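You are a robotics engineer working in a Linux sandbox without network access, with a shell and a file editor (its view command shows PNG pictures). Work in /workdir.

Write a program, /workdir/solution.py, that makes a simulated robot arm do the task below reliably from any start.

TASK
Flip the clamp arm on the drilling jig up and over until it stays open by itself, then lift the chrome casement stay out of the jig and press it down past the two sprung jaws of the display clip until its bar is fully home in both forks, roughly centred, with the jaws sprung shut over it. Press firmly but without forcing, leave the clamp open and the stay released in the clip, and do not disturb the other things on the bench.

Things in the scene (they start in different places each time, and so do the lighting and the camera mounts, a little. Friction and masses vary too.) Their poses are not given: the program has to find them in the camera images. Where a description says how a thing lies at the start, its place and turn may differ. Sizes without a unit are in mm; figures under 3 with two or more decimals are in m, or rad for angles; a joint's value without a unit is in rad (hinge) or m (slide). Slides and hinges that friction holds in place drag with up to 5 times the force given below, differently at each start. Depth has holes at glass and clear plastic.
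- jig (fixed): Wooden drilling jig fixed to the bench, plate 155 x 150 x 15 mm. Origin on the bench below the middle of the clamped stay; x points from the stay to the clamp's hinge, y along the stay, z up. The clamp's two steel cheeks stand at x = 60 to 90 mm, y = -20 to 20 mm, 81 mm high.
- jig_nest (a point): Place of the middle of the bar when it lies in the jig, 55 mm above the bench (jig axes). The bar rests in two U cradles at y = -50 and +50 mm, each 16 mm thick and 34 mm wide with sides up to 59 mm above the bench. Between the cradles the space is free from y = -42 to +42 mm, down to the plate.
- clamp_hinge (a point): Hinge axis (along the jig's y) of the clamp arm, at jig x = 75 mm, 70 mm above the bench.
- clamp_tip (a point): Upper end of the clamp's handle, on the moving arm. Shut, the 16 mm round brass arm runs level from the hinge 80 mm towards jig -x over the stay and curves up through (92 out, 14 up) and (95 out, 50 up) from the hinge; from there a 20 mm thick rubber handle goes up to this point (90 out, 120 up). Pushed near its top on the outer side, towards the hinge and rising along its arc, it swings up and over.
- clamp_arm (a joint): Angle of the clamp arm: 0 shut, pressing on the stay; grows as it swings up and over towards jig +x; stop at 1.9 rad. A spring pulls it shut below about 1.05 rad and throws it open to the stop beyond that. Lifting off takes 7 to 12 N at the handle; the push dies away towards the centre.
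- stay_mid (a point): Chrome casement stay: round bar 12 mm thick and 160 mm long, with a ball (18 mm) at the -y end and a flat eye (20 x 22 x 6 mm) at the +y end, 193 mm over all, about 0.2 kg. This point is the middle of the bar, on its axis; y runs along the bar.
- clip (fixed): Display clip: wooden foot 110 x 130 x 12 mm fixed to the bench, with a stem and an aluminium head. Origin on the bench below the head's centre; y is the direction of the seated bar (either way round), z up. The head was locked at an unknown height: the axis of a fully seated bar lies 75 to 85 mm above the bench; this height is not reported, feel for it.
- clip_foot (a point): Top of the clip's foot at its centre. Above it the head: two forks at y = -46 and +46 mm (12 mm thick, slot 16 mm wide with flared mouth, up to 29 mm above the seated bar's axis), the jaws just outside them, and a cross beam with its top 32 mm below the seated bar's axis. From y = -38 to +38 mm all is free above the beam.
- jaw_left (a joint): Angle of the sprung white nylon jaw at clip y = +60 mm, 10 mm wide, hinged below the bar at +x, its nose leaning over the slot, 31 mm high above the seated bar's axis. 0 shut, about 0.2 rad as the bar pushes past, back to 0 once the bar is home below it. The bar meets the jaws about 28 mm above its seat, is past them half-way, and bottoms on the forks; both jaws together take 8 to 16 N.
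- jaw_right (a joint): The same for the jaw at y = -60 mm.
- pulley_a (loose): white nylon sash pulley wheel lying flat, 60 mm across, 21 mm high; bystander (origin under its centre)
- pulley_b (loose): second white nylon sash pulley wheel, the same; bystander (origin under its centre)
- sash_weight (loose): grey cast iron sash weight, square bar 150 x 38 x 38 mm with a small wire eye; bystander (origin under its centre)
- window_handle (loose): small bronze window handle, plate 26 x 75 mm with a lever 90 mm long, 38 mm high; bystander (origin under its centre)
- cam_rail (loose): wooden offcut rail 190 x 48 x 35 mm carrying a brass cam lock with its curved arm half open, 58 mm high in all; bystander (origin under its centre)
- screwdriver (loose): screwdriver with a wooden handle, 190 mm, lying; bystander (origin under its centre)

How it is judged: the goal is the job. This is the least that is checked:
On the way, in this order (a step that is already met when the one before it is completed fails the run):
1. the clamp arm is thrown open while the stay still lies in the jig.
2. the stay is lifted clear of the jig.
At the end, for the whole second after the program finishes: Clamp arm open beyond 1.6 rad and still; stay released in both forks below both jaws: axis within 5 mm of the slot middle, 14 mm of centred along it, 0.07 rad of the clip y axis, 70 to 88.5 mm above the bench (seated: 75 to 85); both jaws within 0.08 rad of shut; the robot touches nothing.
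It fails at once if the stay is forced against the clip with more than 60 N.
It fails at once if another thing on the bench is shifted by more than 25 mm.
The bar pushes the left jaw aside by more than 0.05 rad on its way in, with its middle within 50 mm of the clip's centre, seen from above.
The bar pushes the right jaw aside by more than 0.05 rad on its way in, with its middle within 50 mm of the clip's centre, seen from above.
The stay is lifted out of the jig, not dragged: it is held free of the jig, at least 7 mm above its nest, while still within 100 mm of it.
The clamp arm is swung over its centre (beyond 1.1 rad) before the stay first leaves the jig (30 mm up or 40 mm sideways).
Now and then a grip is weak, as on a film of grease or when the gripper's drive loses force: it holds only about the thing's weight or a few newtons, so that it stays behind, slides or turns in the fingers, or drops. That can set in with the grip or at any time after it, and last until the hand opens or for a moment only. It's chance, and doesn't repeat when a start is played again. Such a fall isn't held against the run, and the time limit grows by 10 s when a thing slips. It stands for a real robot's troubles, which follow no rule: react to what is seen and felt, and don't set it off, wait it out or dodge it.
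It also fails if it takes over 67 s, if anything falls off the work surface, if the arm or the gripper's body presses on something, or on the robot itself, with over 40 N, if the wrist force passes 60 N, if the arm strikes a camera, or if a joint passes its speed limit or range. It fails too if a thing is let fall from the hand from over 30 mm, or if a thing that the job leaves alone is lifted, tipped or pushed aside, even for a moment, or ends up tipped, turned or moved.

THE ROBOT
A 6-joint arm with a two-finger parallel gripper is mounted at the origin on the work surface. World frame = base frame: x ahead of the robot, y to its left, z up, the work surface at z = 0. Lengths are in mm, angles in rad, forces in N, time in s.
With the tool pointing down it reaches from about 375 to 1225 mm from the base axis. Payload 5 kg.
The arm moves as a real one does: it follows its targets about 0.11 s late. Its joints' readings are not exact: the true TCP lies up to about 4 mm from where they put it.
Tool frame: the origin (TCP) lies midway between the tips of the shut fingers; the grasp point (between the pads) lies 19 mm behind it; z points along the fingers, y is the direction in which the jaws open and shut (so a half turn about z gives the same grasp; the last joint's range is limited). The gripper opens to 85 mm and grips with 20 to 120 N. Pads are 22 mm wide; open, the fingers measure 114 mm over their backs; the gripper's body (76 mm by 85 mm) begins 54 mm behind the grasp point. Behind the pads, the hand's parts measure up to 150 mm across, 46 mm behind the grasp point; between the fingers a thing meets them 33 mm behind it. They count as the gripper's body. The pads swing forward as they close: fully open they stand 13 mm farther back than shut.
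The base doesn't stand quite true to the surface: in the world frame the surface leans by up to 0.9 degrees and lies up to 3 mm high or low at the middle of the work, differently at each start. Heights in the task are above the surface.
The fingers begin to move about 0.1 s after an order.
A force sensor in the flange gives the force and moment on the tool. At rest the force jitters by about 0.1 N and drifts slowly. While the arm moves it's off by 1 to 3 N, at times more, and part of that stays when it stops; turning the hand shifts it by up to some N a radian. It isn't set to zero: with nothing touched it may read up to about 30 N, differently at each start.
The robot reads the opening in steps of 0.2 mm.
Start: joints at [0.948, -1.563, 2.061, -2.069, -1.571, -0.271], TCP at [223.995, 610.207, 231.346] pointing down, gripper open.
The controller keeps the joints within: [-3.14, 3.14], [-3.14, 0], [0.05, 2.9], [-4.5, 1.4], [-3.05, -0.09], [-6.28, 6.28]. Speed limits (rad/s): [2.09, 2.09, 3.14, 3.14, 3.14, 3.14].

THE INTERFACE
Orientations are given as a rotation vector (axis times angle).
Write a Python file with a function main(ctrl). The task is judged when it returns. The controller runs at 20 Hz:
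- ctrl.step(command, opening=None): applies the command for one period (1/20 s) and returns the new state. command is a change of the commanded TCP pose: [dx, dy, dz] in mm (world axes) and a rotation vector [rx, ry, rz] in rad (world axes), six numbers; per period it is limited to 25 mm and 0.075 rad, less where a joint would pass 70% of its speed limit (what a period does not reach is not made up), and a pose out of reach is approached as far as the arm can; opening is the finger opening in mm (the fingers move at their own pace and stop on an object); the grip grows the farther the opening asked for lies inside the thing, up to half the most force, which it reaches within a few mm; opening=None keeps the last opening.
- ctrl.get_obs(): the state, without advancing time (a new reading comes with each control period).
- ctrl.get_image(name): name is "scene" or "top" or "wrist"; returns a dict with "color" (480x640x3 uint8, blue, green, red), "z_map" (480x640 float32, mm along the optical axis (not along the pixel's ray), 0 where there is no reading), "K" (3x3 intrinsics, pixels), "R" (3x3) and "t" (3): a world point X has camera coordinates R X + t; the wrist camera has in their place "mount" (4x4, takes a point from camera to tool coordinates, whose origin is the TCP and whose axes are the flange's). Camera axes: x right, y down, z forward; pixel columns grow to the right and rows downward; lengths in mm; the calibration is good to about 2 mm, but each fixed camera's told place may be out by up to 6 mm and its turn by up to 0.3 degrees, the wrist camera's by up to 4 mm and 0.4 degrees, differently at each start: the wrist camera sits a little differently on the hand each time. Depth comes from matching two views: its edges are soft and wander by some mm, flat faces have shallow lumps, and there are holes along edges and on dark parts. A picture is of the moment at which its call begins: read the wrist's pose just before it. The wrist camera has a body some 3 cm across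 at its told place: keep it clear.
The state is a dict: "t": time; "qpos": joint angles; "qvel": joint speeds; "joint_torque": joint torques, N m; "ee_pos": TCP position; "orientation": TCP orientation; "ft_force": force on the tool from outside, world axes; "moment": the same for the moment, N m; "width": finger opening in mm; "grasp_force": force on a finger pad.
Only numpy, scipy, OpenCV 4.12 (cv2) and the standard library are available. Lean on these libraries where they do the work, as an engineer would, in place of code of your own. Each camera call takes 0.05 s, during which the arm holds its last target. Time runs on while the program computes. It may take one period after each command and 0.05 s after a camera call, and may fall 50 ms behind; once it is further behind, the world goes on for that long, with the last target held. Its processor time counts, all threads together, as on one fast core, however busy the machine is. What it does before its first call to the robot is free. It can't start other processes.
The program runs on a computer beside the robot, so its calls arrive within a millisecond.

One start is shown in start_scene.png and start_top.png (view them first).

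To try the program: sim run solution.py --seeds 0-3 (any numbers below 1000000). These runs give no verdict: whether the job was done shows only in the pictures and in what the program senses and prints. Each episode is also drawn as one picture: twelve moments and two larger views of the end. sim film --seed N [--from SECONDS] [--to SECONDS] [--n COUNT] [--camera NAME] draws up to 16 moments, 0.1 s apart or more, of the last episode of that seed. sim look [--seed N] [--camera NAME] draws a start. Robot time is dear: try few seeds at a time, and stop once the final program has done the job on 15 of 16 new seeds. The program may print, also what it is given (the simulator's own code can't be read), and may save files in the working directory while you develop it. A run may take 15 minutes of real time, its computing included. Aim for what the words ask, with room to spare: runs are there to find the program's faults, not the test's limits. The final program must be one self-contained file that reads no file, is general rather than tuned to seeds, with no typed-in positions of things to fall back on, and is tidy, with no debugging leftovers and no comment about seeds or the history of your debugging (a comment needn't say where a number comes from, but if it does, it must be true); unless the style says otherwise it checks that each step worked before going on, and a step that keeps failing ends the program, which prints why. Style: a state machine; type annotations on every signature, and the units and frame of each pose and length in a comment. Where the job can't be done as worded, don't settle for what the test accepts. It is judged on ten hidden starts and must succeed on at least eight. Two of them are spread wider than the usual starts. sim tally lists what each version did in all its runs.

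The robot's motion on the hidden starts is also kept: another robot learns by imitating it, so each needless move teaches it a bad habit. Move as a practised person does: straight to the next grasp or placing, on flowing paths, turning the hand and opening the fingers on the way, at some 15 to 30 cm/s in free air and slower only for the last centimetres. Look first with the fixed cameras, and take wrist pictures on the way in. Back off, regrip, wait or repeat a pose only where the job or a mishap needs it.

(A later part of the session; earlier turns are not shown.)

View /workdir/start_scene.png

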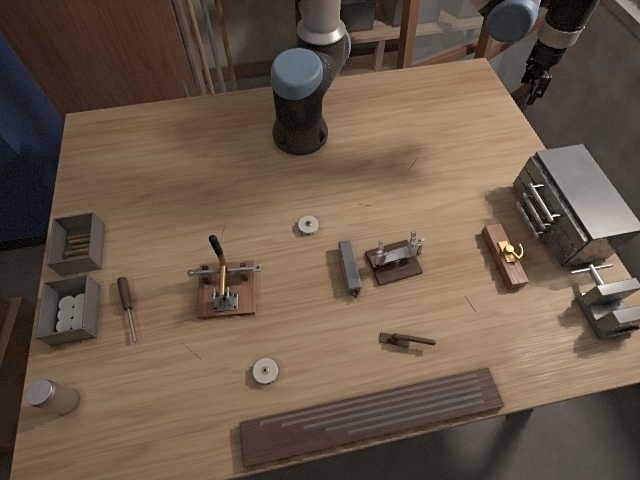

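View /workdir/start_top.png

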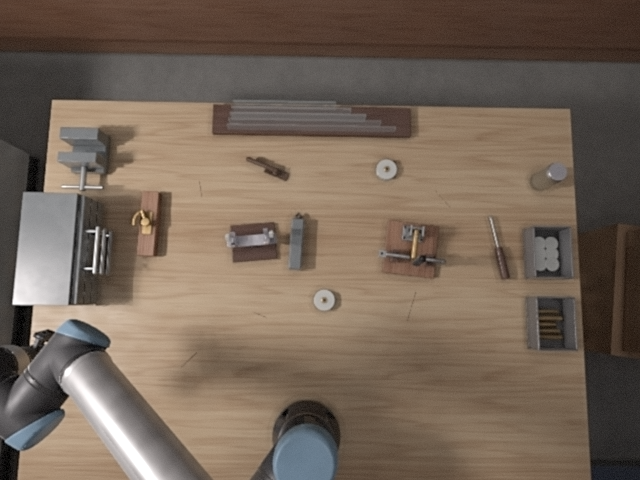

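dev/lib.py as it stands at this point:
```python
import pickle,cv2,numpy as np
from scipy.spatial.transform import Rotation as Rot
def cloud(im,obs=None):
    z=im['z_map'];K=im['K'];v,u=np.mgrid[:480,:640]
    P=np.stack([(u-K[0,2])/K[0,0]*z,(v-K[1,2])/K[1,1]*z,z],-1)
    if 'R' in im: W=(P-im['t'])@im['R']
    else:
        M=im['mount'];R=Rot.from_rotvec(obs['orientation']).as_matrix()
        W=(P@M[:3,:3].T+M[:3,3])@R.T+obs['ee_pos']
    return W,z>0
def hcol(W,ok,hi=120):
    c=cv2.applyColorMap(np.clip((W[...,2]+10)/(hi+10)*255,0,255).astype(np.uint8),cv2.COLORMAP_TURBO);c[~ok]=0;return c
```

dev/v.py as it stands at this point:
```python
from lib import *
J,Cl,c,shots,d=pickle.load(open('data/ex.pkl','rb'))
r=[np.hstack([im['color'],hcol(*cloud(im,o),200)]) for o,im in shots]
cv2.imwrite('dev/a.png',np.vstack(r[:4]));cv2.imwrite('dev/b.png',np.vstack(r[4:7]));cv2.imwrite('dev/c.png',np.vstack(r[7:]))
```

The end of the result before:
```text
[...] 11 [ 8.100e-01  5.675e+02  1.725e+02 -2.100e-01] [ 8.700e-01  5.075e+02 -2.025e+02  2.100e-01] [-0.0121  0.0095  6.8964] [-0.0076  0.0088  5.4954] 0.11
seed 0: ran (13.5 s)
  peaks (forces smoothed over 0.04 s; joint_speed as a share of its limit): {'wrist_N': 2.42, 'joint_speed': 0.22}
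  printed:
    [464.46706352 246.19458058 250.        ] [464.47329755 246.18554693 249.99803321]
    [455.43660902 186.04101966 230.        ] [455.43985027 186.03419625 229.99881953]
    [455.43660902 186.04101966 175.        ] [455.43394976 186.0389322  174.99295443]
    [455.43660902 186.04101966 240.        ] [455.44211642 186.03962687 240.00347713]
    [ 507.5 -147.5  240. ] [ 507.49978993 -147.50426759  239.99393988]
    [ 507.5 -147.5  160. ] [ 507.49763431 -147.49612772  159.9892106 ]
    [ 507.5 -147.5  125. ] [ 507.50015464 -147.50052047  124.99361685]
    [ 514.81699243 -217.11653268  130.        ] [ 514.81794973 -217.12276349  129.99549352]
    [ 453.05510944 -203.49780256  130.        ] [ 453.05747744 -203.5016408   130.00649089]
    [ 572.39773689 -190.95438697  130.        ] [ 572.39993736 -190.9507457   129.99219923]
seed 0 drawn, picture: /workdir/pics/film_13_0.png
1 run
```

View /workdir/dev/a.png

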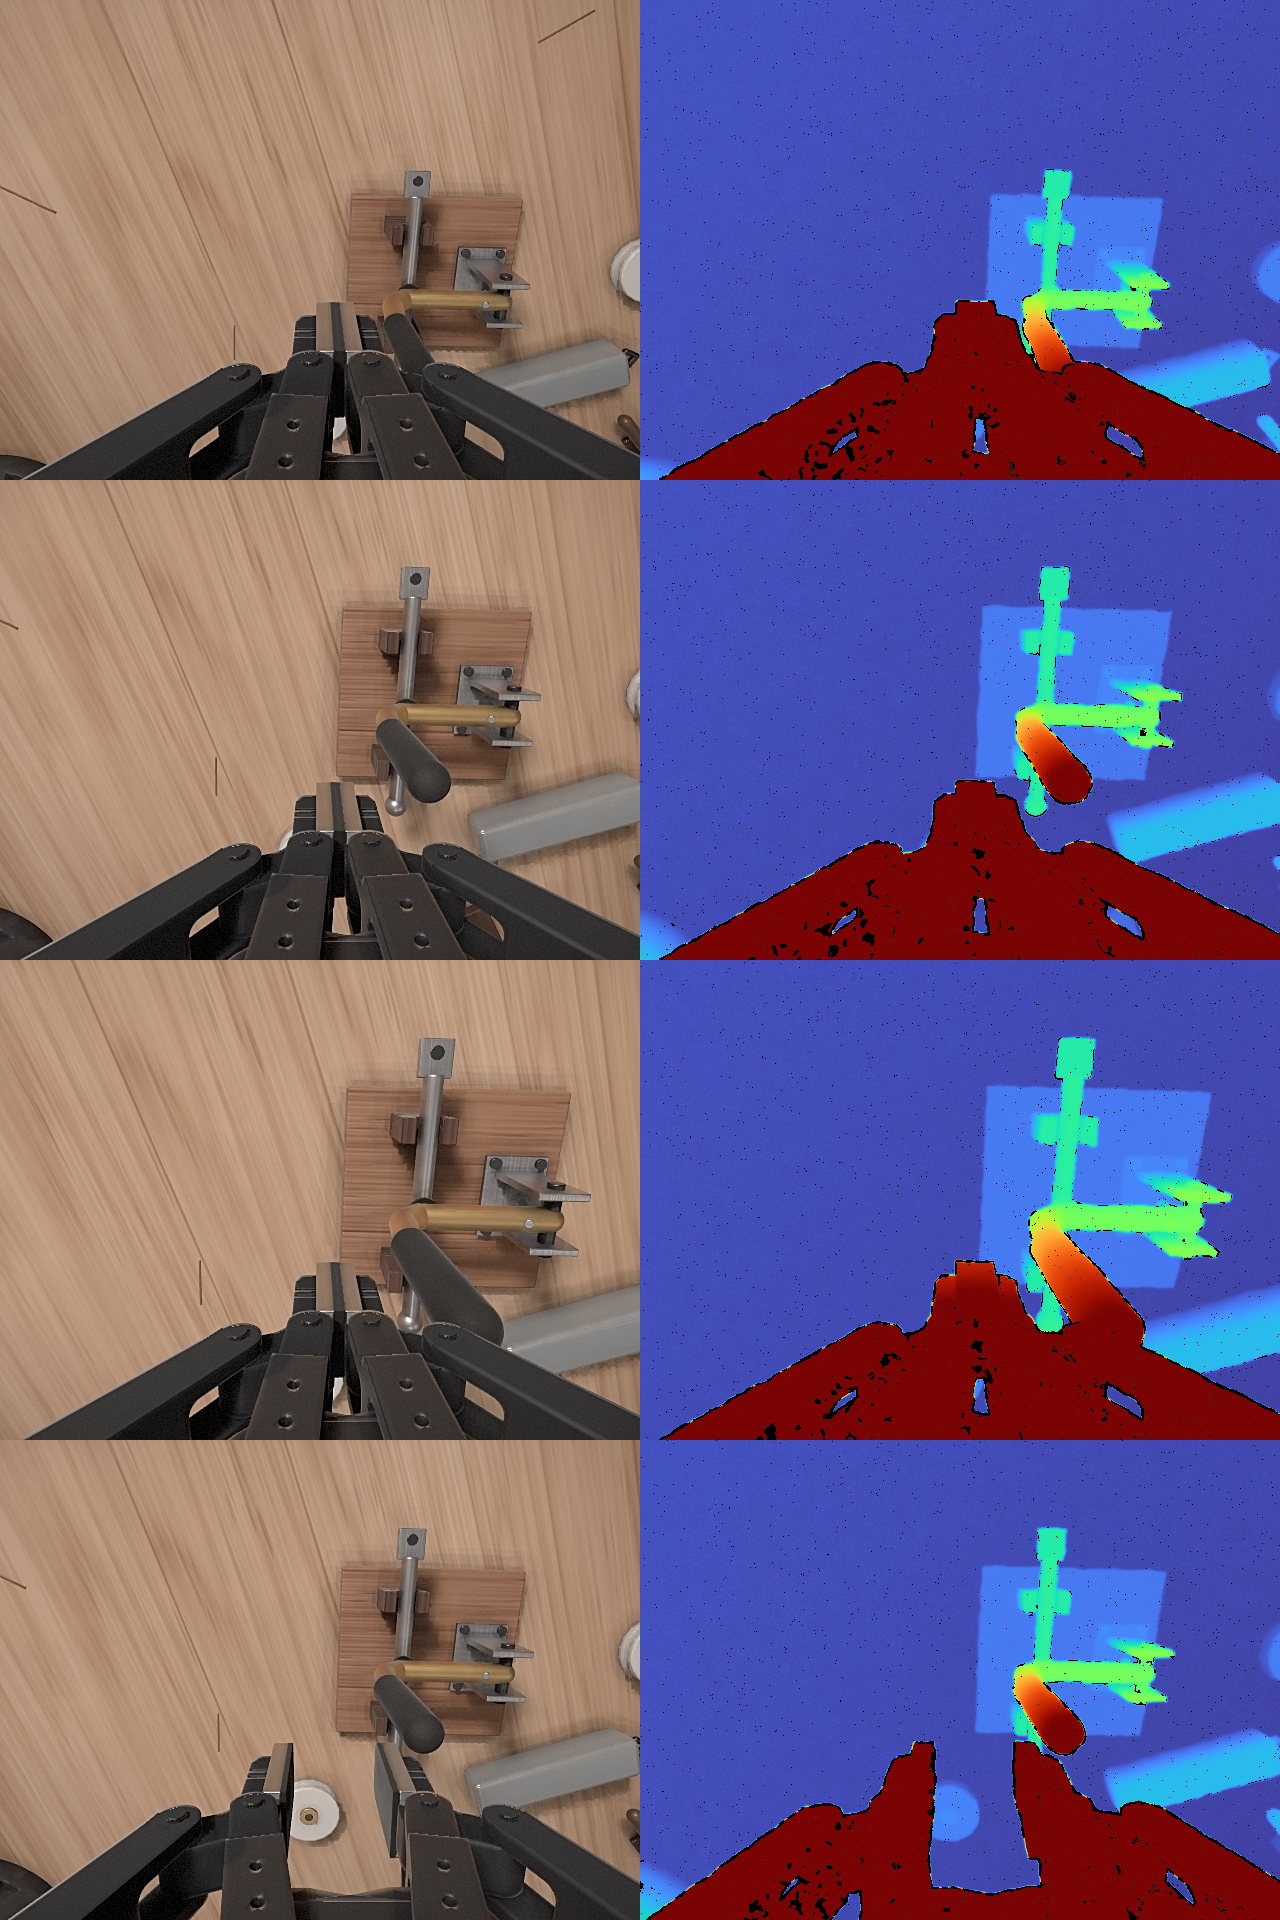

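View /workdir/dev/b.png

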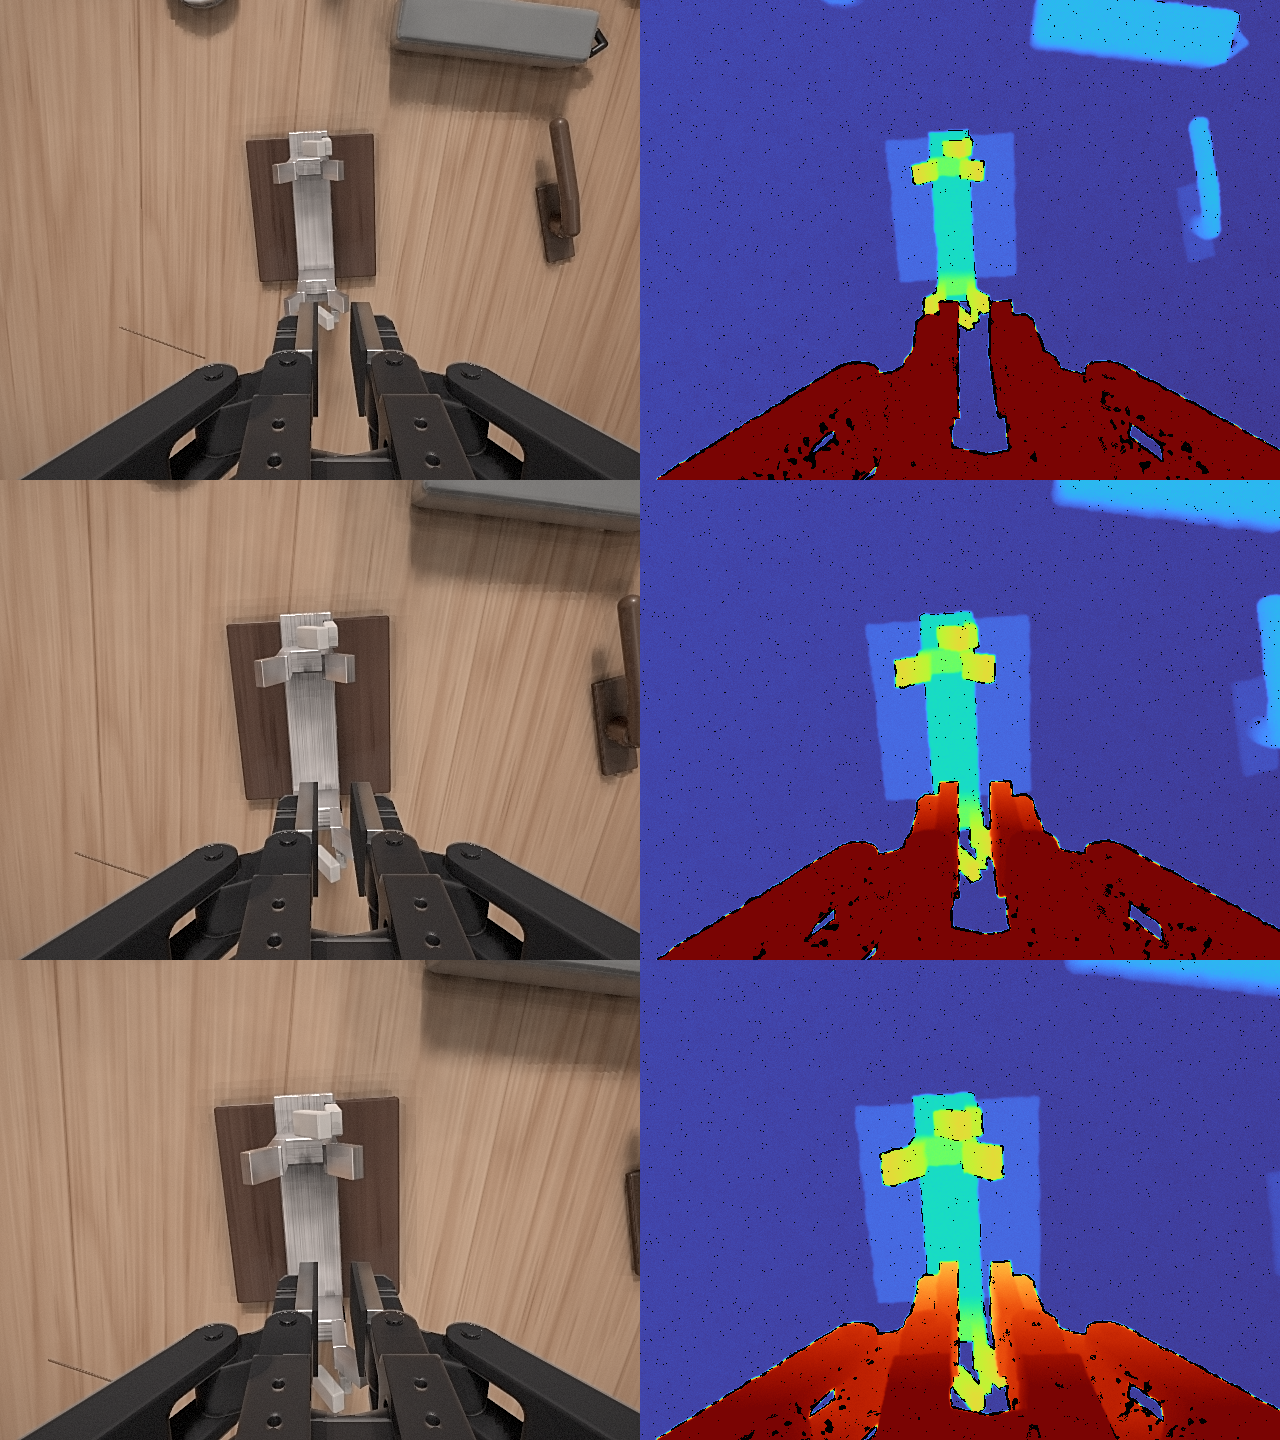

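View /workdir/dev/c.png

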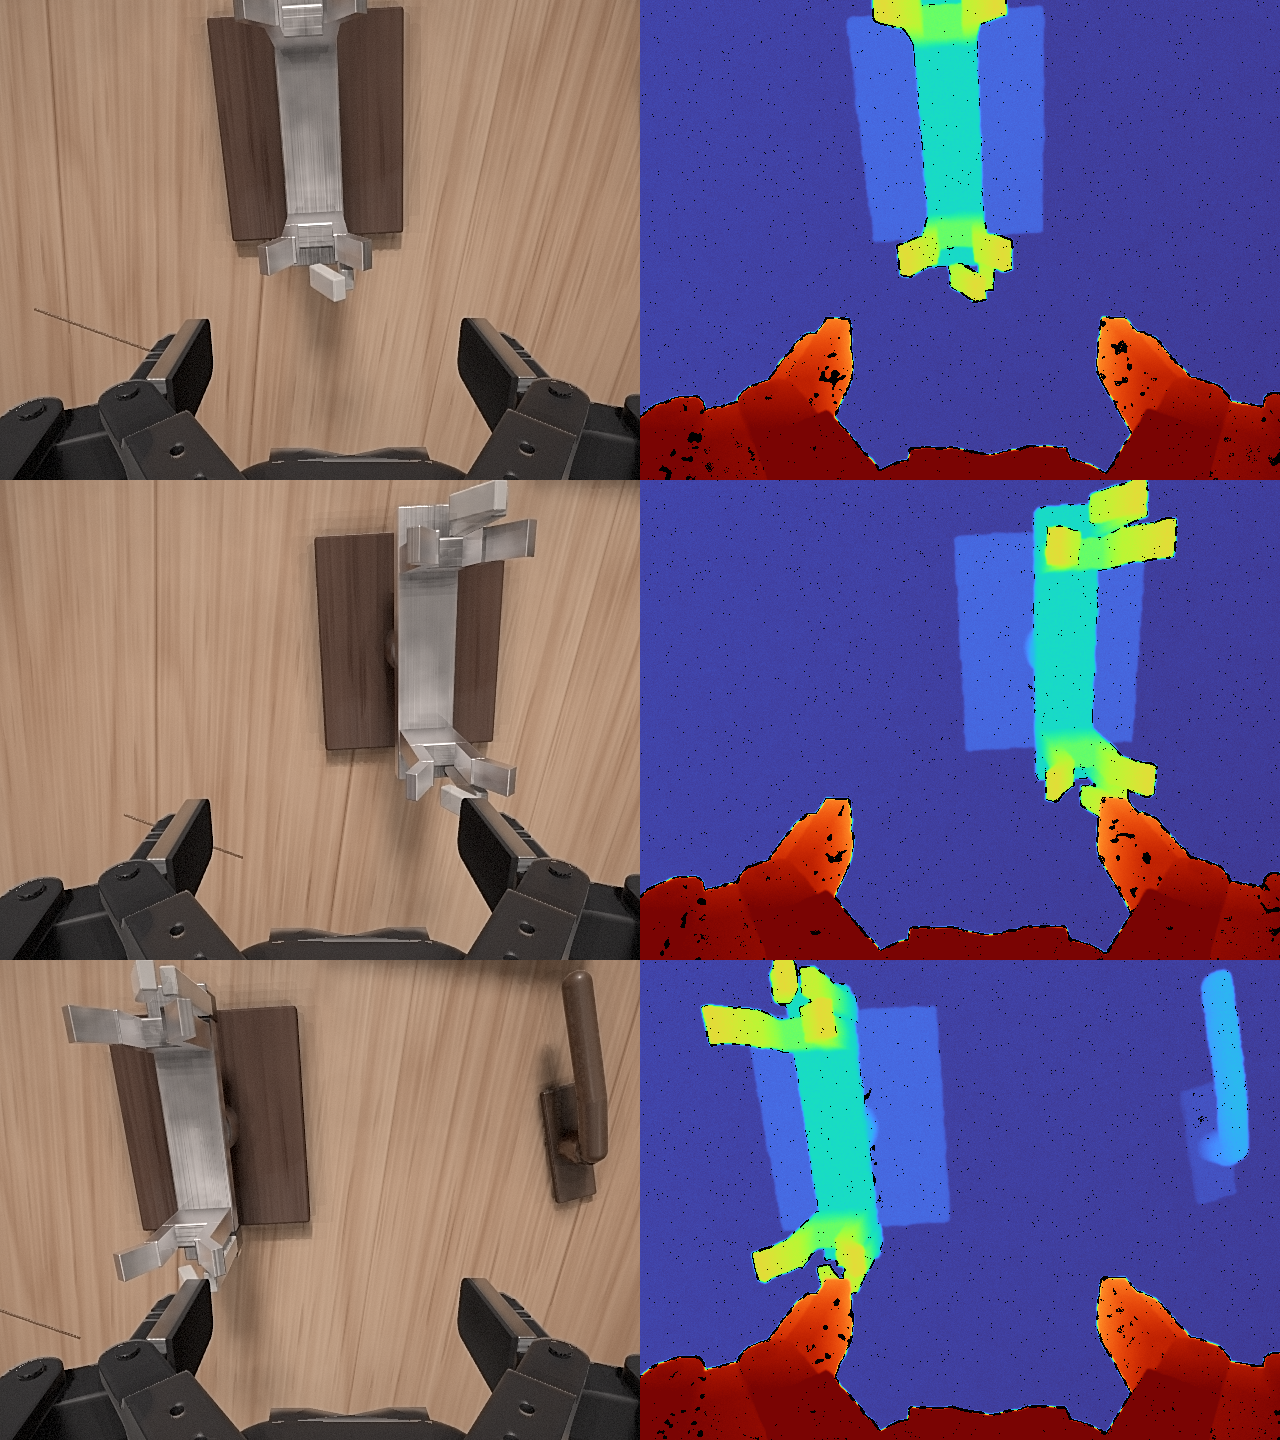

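```bash
cd /workdir; cat > dev/v.py <<'E'
from lib import *
J,Cl,c,shots,d=pickle.load(open('data/ex.pkl','rb'))
def plot(P,i,j,r,s=6,col=None):
    im=np.full((int((r[3]-r[2])*s),int((r[1]-r[0])*s),3),255,np.uint8)
    for x in range(r[0],r[1],10): cv2.line(im,((x-r[0])*s,0),((x-r[0])*s,9999),(200,200,200));cv2.putText(im,str(x),((x-r[0])*s,12),0,.35,(0,0,255))
    for y in range(r[2],r[3],10): cv2.line(im,(0,(r[3]-y)*s),(9999,(r[3]-y)*s),(200,200,200));cv2.putText(im,str(y),(0,(r[3]-y)*s),0,.35,(0,0,255))
    u=((P[:,i]-r[0])*s).astype(int);v=((r[3]-P[:,j])*s).astype(int);k=(u>=0)&(v>=0)&(u<im.shape[1])&(v<im.shape[0]);im[v[k],u[k]]=0;return im
def loc(k,F):
    o,im=shots[k];W,ok=cloud(im,o);z=im['z_map'];ok&=(cv2.dilate(z,np.ones((3,3)))-cv2.erode(z,np.ones((3,3))))<6
    P=W[ok];Q=P[np.abs(P[:,2])<12];Q=Q[np.abs(Q[:,2]-np.median(Q[:,2]))<4];A=np.c_[Q[:,:2],np.ones(len(Q))];cc=np.linalg.lstsq(A,Q[:,2],rcond=None)[0];print(k,cc,cc@[F[1],F[2],1])
    n=np.array([-cc[0],-cc[1],1]);n/=np.linalg.norm(n);x=np.array([np.cos(F[3]),np.sin(F[3]),0]);y=np.cross(n,x);y/=np.linalg.norm(y)
    return (P-[F[1],F[2],cc@[F[1],F[2],1]])@np.c_[np.cross(y,n),y,n]
P=loc(7,Cl);Q=P[(P[:,2]>9)&(P[:,2]<14)&(np.abs(P[:,:2])<80).all(1)];r=cv2.minAreaRect(Q[:,:2].astype(np.float32));print(r)
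a=np.radians((r[2]+45)%90-45);F=(0,*(np.array(Cl[1:3])+Rot.from_euler('z',Cl[3]).apply([*r[0],0])[:2]),Cl[3]+a);print(F)
P=np.vstack([loc(k,F) for k in(6,7,8,9)]);P=P[P[:,2]<118]
r=(-60,60,0,120)
top=np.hstack([plot(P[np.abs(np.abs(P[:,1])-46)<5],0,2,r,5),plot(P[np.abs(np.abs(P[:,1])-60)<5],0,2,r,5),plot(P[np.abs(P[:,1])<30],0,2,r,5)])
b=np.hstack([plot(P[np.abs(P[:,0])<30],1,2,(-90,90,0,120),5),plot(P[P[:,2]>30],1,0,(-90,90,-60,60),5)])
cv2.imwrite('dev/a.png',np.vstack([top,b]))
P=np.vstack([loc(k,J) for k in(1,2,3)])
cv2.imwrite('dev/b.png',np.vstack([np.hstack([plot(P[np.abs(P[:,1])<60],0,2,(-70,130,0,210),4),plot(P[np.abs(P[:,0])<30],1,2,(-110,110,0,210),4)]),np.hstack([plot(P[(P[:,2]>8)&(P[:,2]<17)],0,1,(-70,140,-110,110),4),plot(P[(P[:,2]>17)&(P[:,2]<100)],0,1,(-70,140,-110,110),4)])]))
ims=[]
for k in (1,3,4):
    o,im=shots[k];W,ok=cloud(im,o);z=im['z_map'];ok&=(cv2.dilate(z,np.ones((3,3)))-cv2.erode(z,np.ones((3,3))))<6;T=(W[ok]-o['ee_pos'])@Rot.from_rotvec(o['orientation']).as_matrix();T=T[T[:,2]<10];print(o['width'])
    ims.append(np.vstack([plot(T,1,2,(-60,60,-80,10),5),plot(T,0,2,(-60,60,-80,10),5)]))
cv2.imwrite('dev/c.png',np.hstack(ims))
E
python3 dev/v.py
```

View /workdir/dev/a.png

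View /workdir/dev/b.png

View /workdir/dev/c.png

```text
7 [-5.79005203e-03  1.72523270e-03  6.61118778e+00] 3.4182645510255125
((-9.637725830078125, -3.9306716918945312), (110.10726165771484, 129.70819091796875), 3.3870933055877686)
(0, np.float64(498.32593771199436), np.float64(-152.4165557315064), np.float64(0.16383568537442478))
6 [-5.33409179e-03  1.72985109e-03  6.77512076e+00] 3.853346526096845
7 [-5.79005203e-03  1.72523270e-03  6.61118778e+00] 3.462900646315795
8 [-6.08701463e-03  1.71331062e-03  6.44839724e+00] 3.153943059244803
9 [-5.29326006e-03  1.77910712e-03  6.87890960e+00] 3.969975436470043
1 [-4.16599353e-03  5.53015958e-03  7.52993016e+00] 6.321160210257445
2 [-4.21583416e-03  5.51108486e-03  7.53214998e+00] 6.294641681018402
3 [-4.16580299e-03  5.50945445e-03  7.54603161e+00] 6.333891196095359
0.0
29.97
11.988
```

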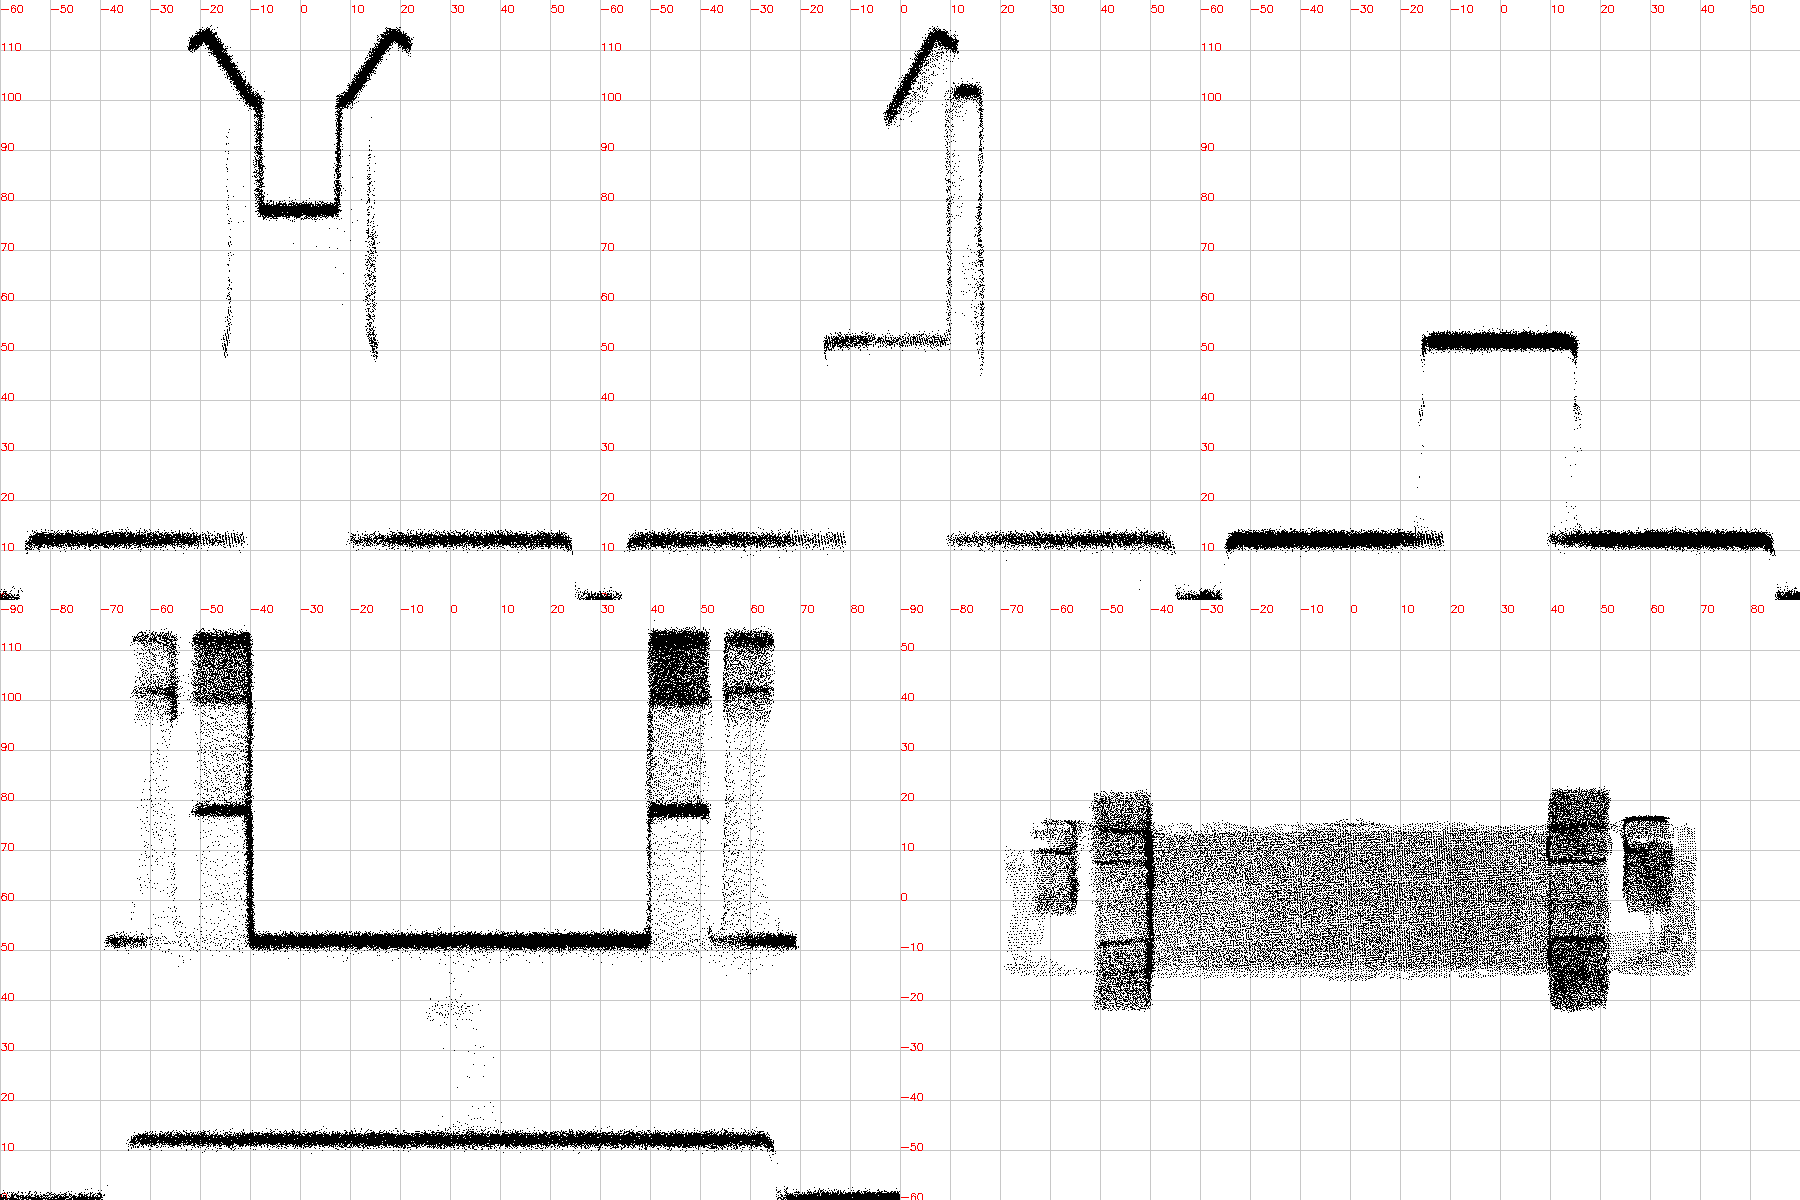

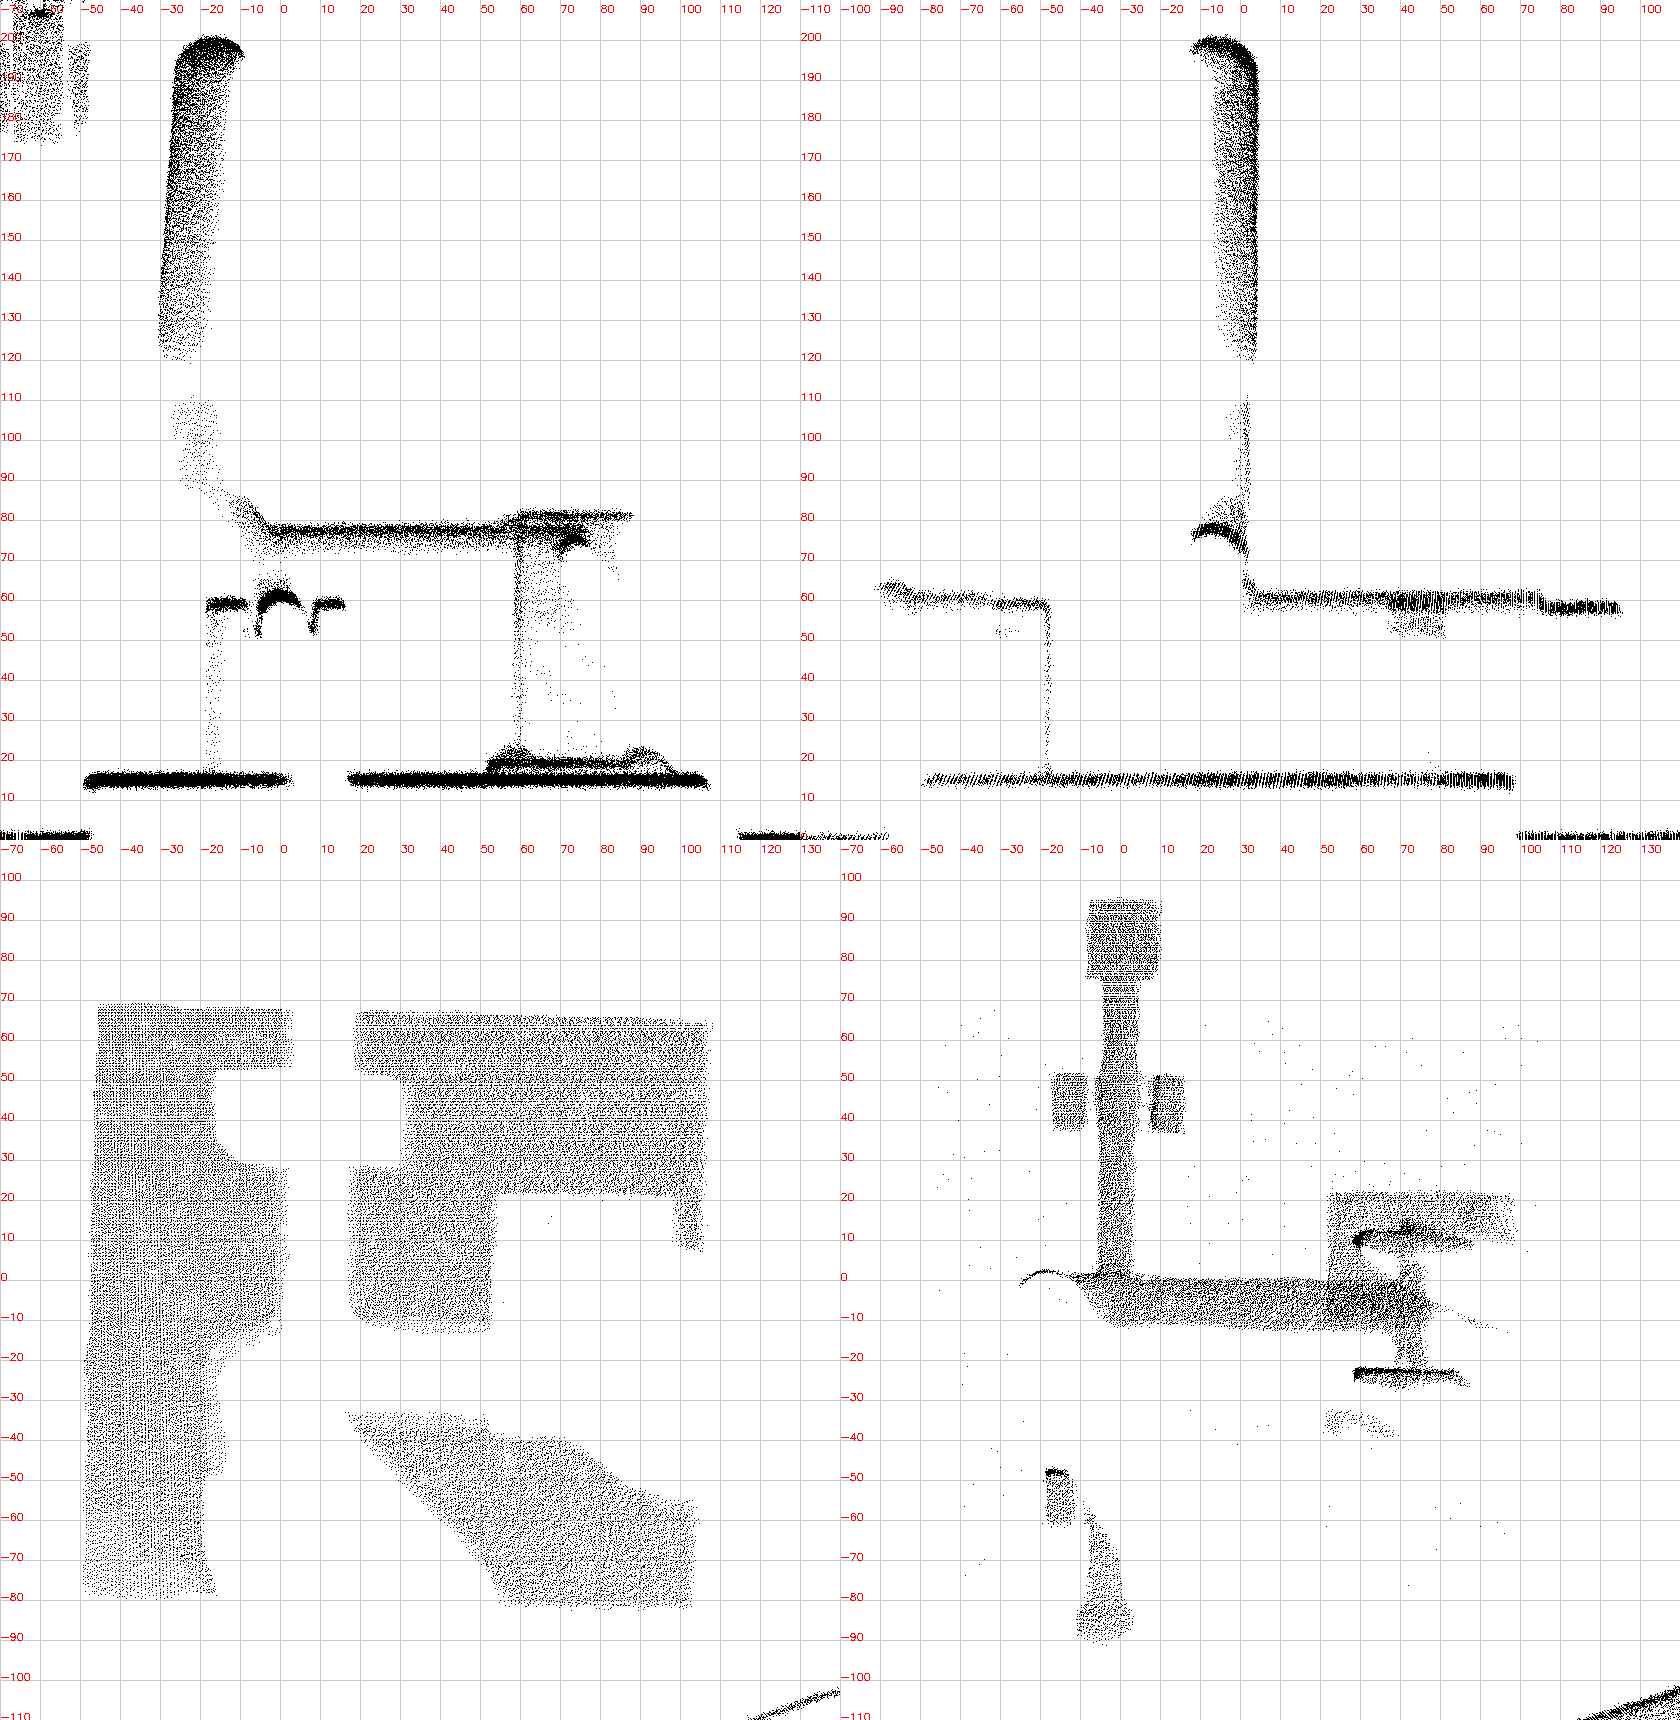

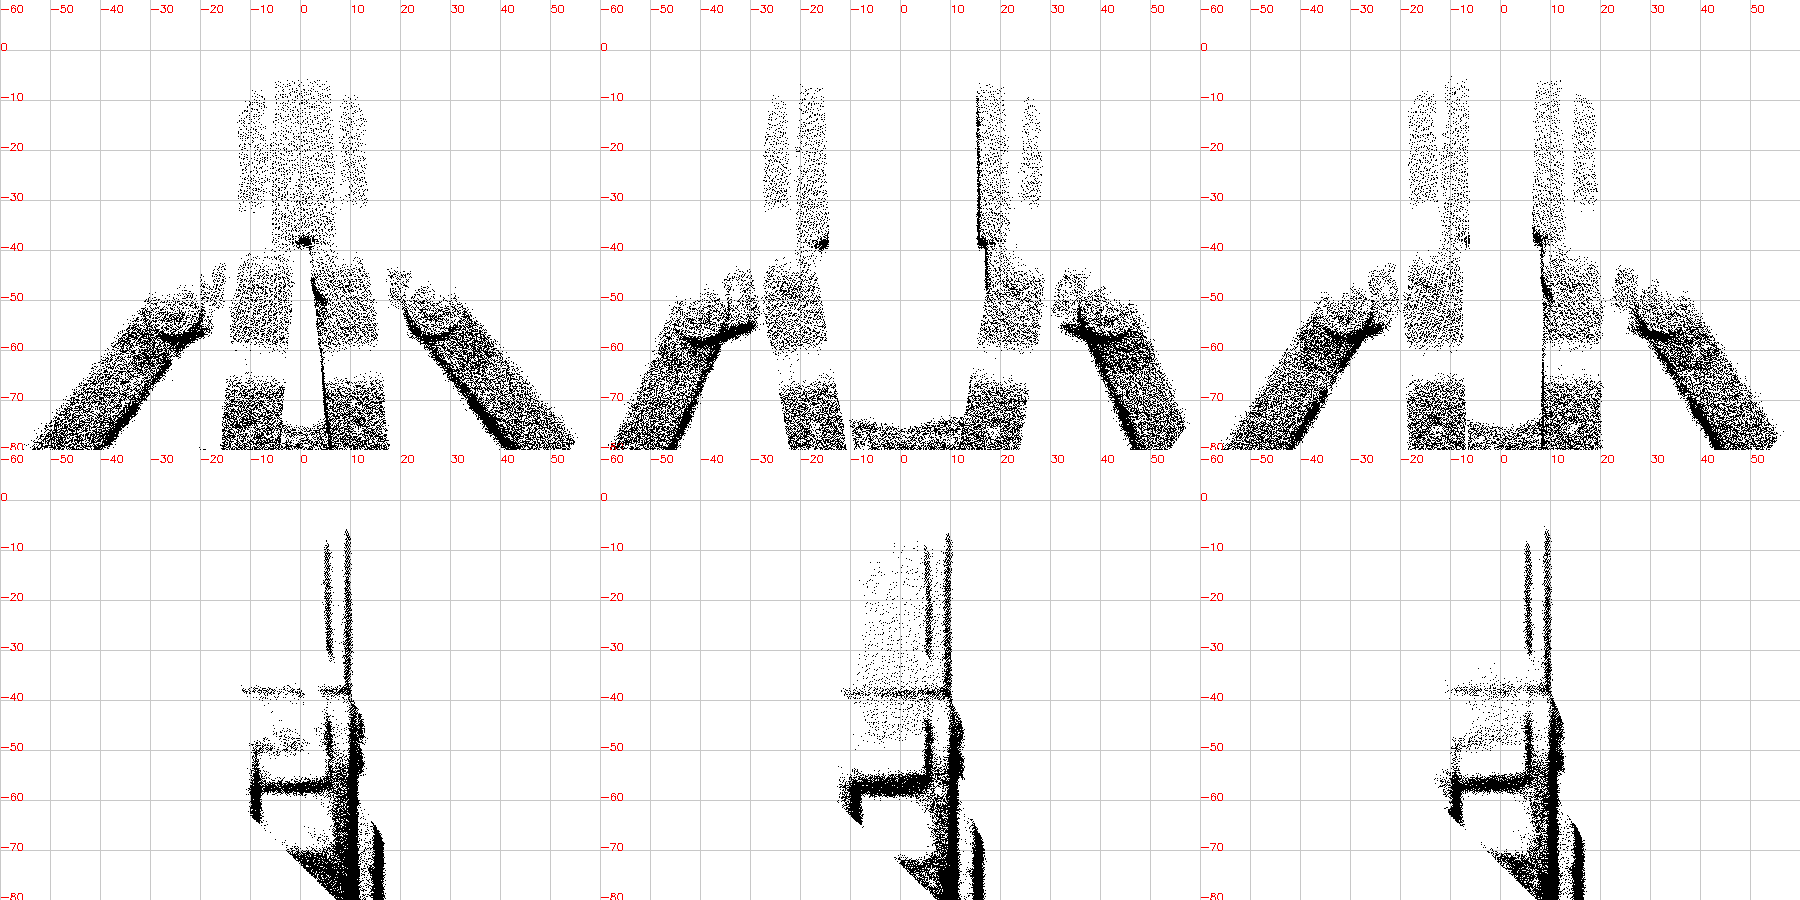

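```bash
cd /workdir; cat > dev/plot.py <<'E'
import numpy as np,cv2
def plot(P,i,j,r,s=6):
    im=np.full((int((r[3]-r[2])*s),int((r[1]-r[0])*s),3),255,np.uint8)
    for x in range(r[0],r[1],10): cv2.line(im,((x-r[0])*s,0),((x-r[0])*s,9999),(200,200,200));cv2.putText(im,str(x),((x-r[0])*s,12),0,.35,(0,0,255))
    for y in range(r[2],r[3],10): cv2.line(im,(0,(r[3]-y)*s),(9999,(r[3]-y)*s),(200,200,200));cv2.putText(im,str(y),(0,(r[3]-y)*s),0,.35,(0,0,255))
    u=((P[:,i]-r[0])*s).astype(int);v=((r[3]-P[:,j])*s).astype(int);k=(u>=0)&(v>=0)&(u<im.shape[1])&(v<im.shape[0]);im[v[k],u[k]]=0;return im
E
cat > dev/v.py <<'E'
from lib import *
from plot import plot
ims=[];res=[]
for k in range(12):
    d=pickle.load(open(f'data/cap{k}.pkl','rb'));o,im=d['obs'],d['wrist']
    W,ok=cloud(im,o);z=im['z_map'];ok&=(cv2.dilate(z,np.ones((3,3)))-cv2.erode(z,np.ones((3,3))))<6;T=(W[ok]-o['ee_pos'])@Rot.from_rotvec(o['orientation']).as_matrix();T=T[T[:,2]<0]
    if k<2: ims.append(np.vstack([plot(T,1,2,(-80,80,-100,0),5),plot(T,0,2,(-80,80,-100,0),5),plot(T,1,0,(-80,80,-30,50),5)]))
    p=T[(T[:,2]>-44)&(T[:,2]<-20)];f=p[np.abs(p[:,0])<6]
    l,r=np.median(f[f[:,1]<0,1]),np.median(f[f[:,1]>0,1]);y=(l+r)/2
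    s=p[(np.abs(np.abs(p[:,1]-y)-46)<2)];x=np.median(s[:,0])
    pal=T[(np.abs(T[:,1]-y)<10)&(np.abs(T[:,0])<8)]
    res.append([l,r,y,x,len(s),len(f),len(pal),np.median(pal[:,2]) if len(pal) else 0,*im['mount'][:3,3]])
np.set_printoptions(suppress=True,precision=1,linewidth=150);print(np.array(res));print(np.mean(res,0))
cv2.imwrite('dev/c.png',np.hstack(ims))
E
python3 dev/v.py
```

View /workdir/dev/c.png

```text
[[ -42.3   43.4    0.6    9.5 1067.  2193.    59.   -74.9   70.8   -4.8 -142.2]
 [ -43.2   42.2   -0.5   12.1  992.  1524.     0.     0.    70.8   -4.8 -142.2]
 [ -43.    42.3   -0.3    9.  1020.  2266.   344.   -74.2   70.8   -4.8 -142.2]
 [ -43.4   42.1   -0.6   12.6 1030.  1618.     0.     0.    70.8   -4.8 -142.2]
 [ -46.1   39.4   -3.4   10.2 1015.  2277.     5.   -73.9   70.8   -4.8 -142.2]
 [ -42.5   43.1    0.3   14.4  993.  1392.     0.     0.    70.8   -4.8 -142.2]
 [ -44.7   40.8   -2.    11.8 1035.  1859.     0.     0.    70.8   -4.8 -142.2]
 [ -42.2   43.4    0.6   11.5  982.  1866.     0.     0.    70.8   -4.8 -142.2]
 [ -44.8   40.5   -2.2   10.8 1058.  1944.     0.     0.    70.8   -4.8 -142.2]
 [ -41.8   43.6    0.9   11.8 1027.  2053.     0.     0.    70.8   -4.8 -142.2]
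 [ -42.7   43.2    0.2    8.4 1080.  2451.   740.   -73.8   70.8   -4.8 -142.2]
 [ -45.9   39.7   -3.1    9.4 1078.  2373.    87.   -71.9   70.8   -4.8 -142.2]]
[ -43.6   42.    -0.8   11.  1031.4 1984.7  102.9  -30.7   70.8   -4.8 -142.2]
```

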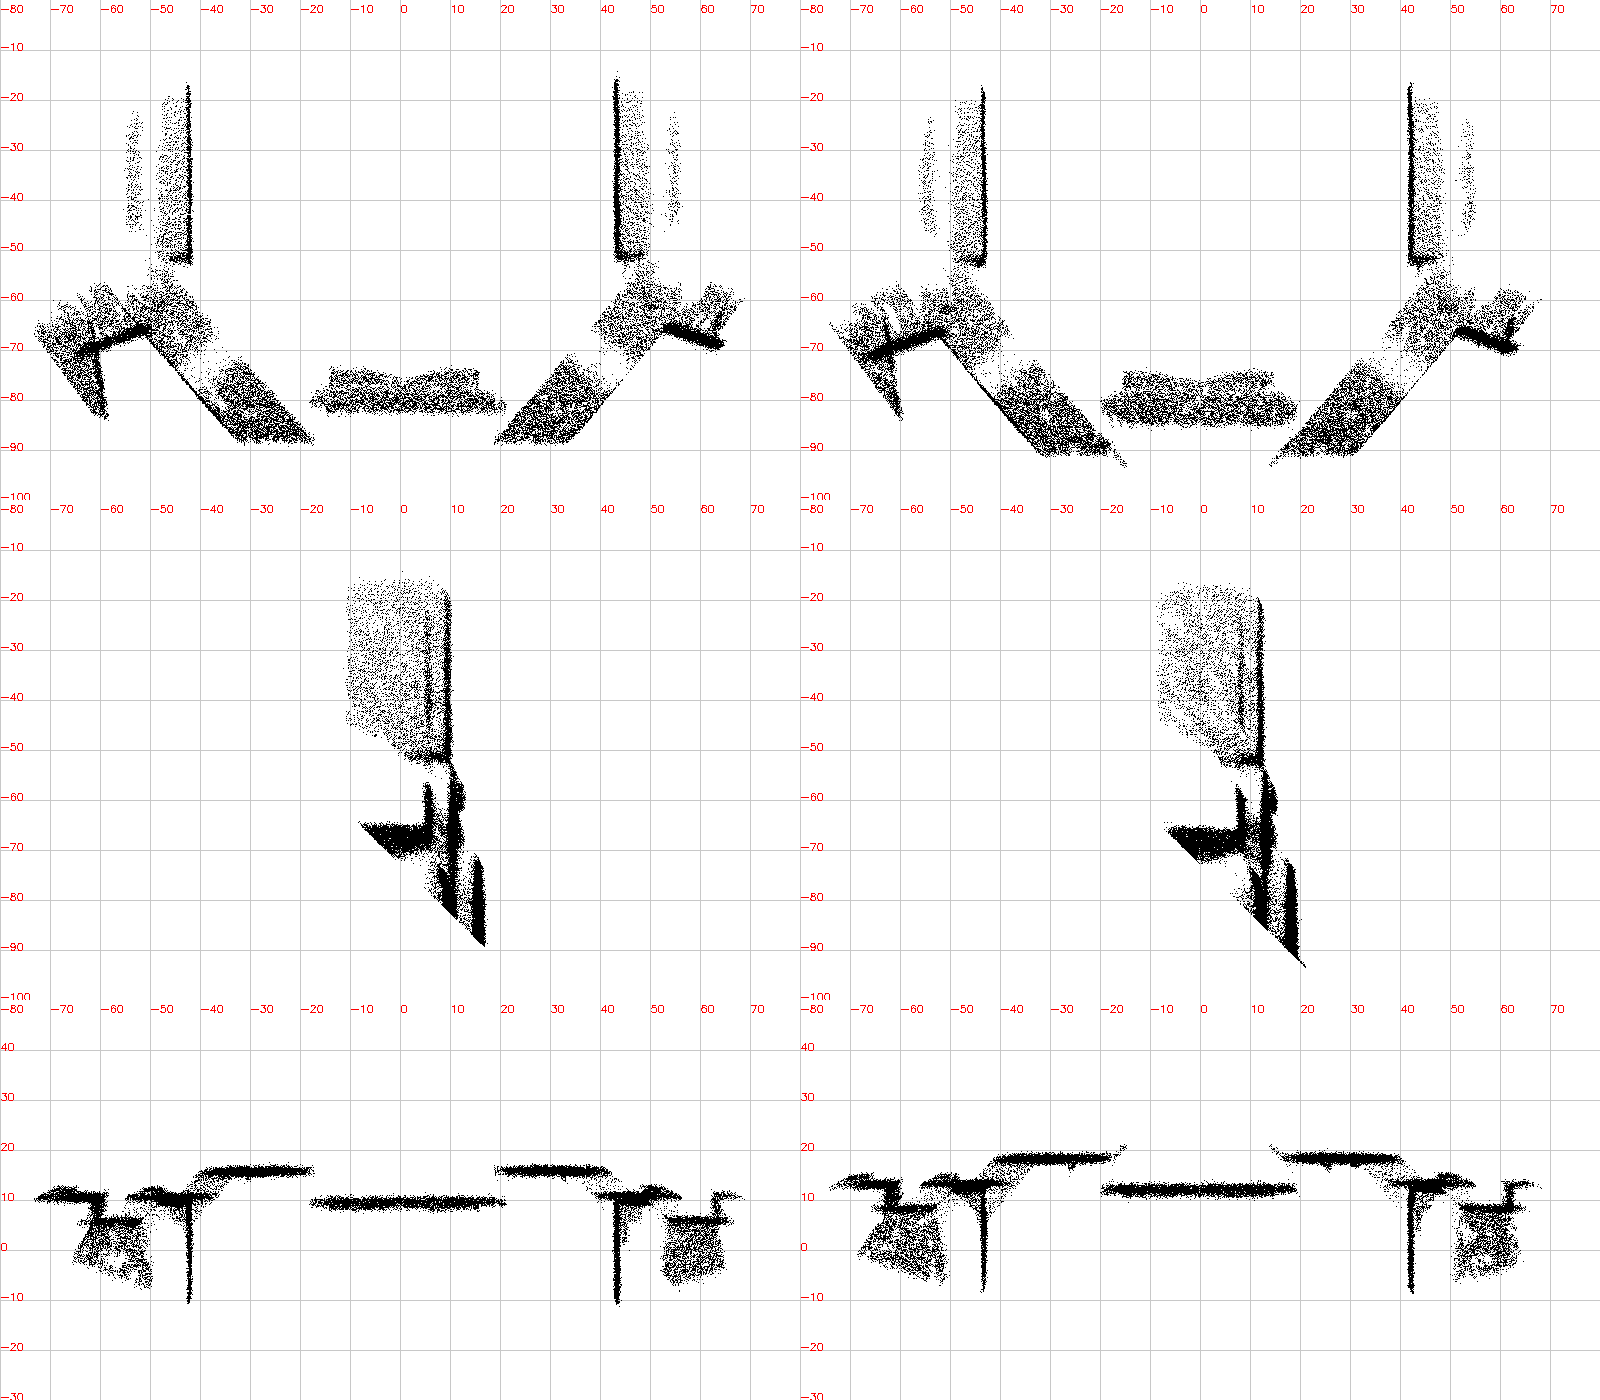

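```bash
cd /workdir; cat > dev/v.py <<'E'
from lib import *
res=[]
for k in range(12):
    d=pickle.load(open(f'data/cap{k}.pkl','rb'));o,im=d['obs'],d['wrist']
    W,ok=cloud(im,o);z=im['z_map'];ok&=(cv2.dilate(z,np.ones((3,3)))-cv2.erode(z,np.ones((3,3))))<6;ok[::2]=0;ok[:,::2]=0;T=(W[ok]-o['ee_pos'])@Rot.from_rotvec(o['orientation']).as_matrix();T=T[T[:,2]<0]
    p=T[(T[:,2]>-44)&(T[:,2]<-20)];f=p[np.abs(p[:,0])<5]
    l,r=np.median(f[f[:,1]<0,1]),np.median(f[f[:,1]>0,1]);y=(l+r)/2
    s=p[(np.abs(np.abs(p[:,1]-y)-46)<2)];x=np.median(s[:,0])-11
    T-=[x,y,0];kn=T[(np.abs(np.abs(T[:,1])-57)<3)&(np.abs(T[:,0])<4)&(T[:,2]<-55)]
    res.append([x,y,len(f),len(s),len(kn),np.median(kn[:,2])])
np.set_printoptions(suppress=True,precision=1,linewidth=150);print(np.array(res));print(np.mean(res,0))
E
python3 dev/v.py
```

```text
[[ -1.5   0.6 390.  270.  359.  -67.1]
 [  1.1  -0.5 341.  248.  437.  -68.1]
 [ -2.   -0.3 403.  253.  458.  -66.1]
 [  1.6  -0.6 336.  263.  470.  -63. ]
 [ -0.8  -3.3 461.  260.  439.  -66.8]
 [  3.4   0.3 304.  254.  434.  -64.4]
 [  0.8  -2.  392.  260.  479.  -67.3]
 [  0.5   0.7 411.  249.  329.  -68.8]
 [ -0.2  -2.2 396.  271.  393.  -67.2]
 [  0.8   0.9 434.  258.  439.  -67.3]
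 [ -2.6   0.2 518.  267.  392.  -64.8]
 [ -1.6  -3.1 430.  273.  441.  -64.2]]
[ -0.   -0.8 401.3 260.5 422.5 -66.3]
```

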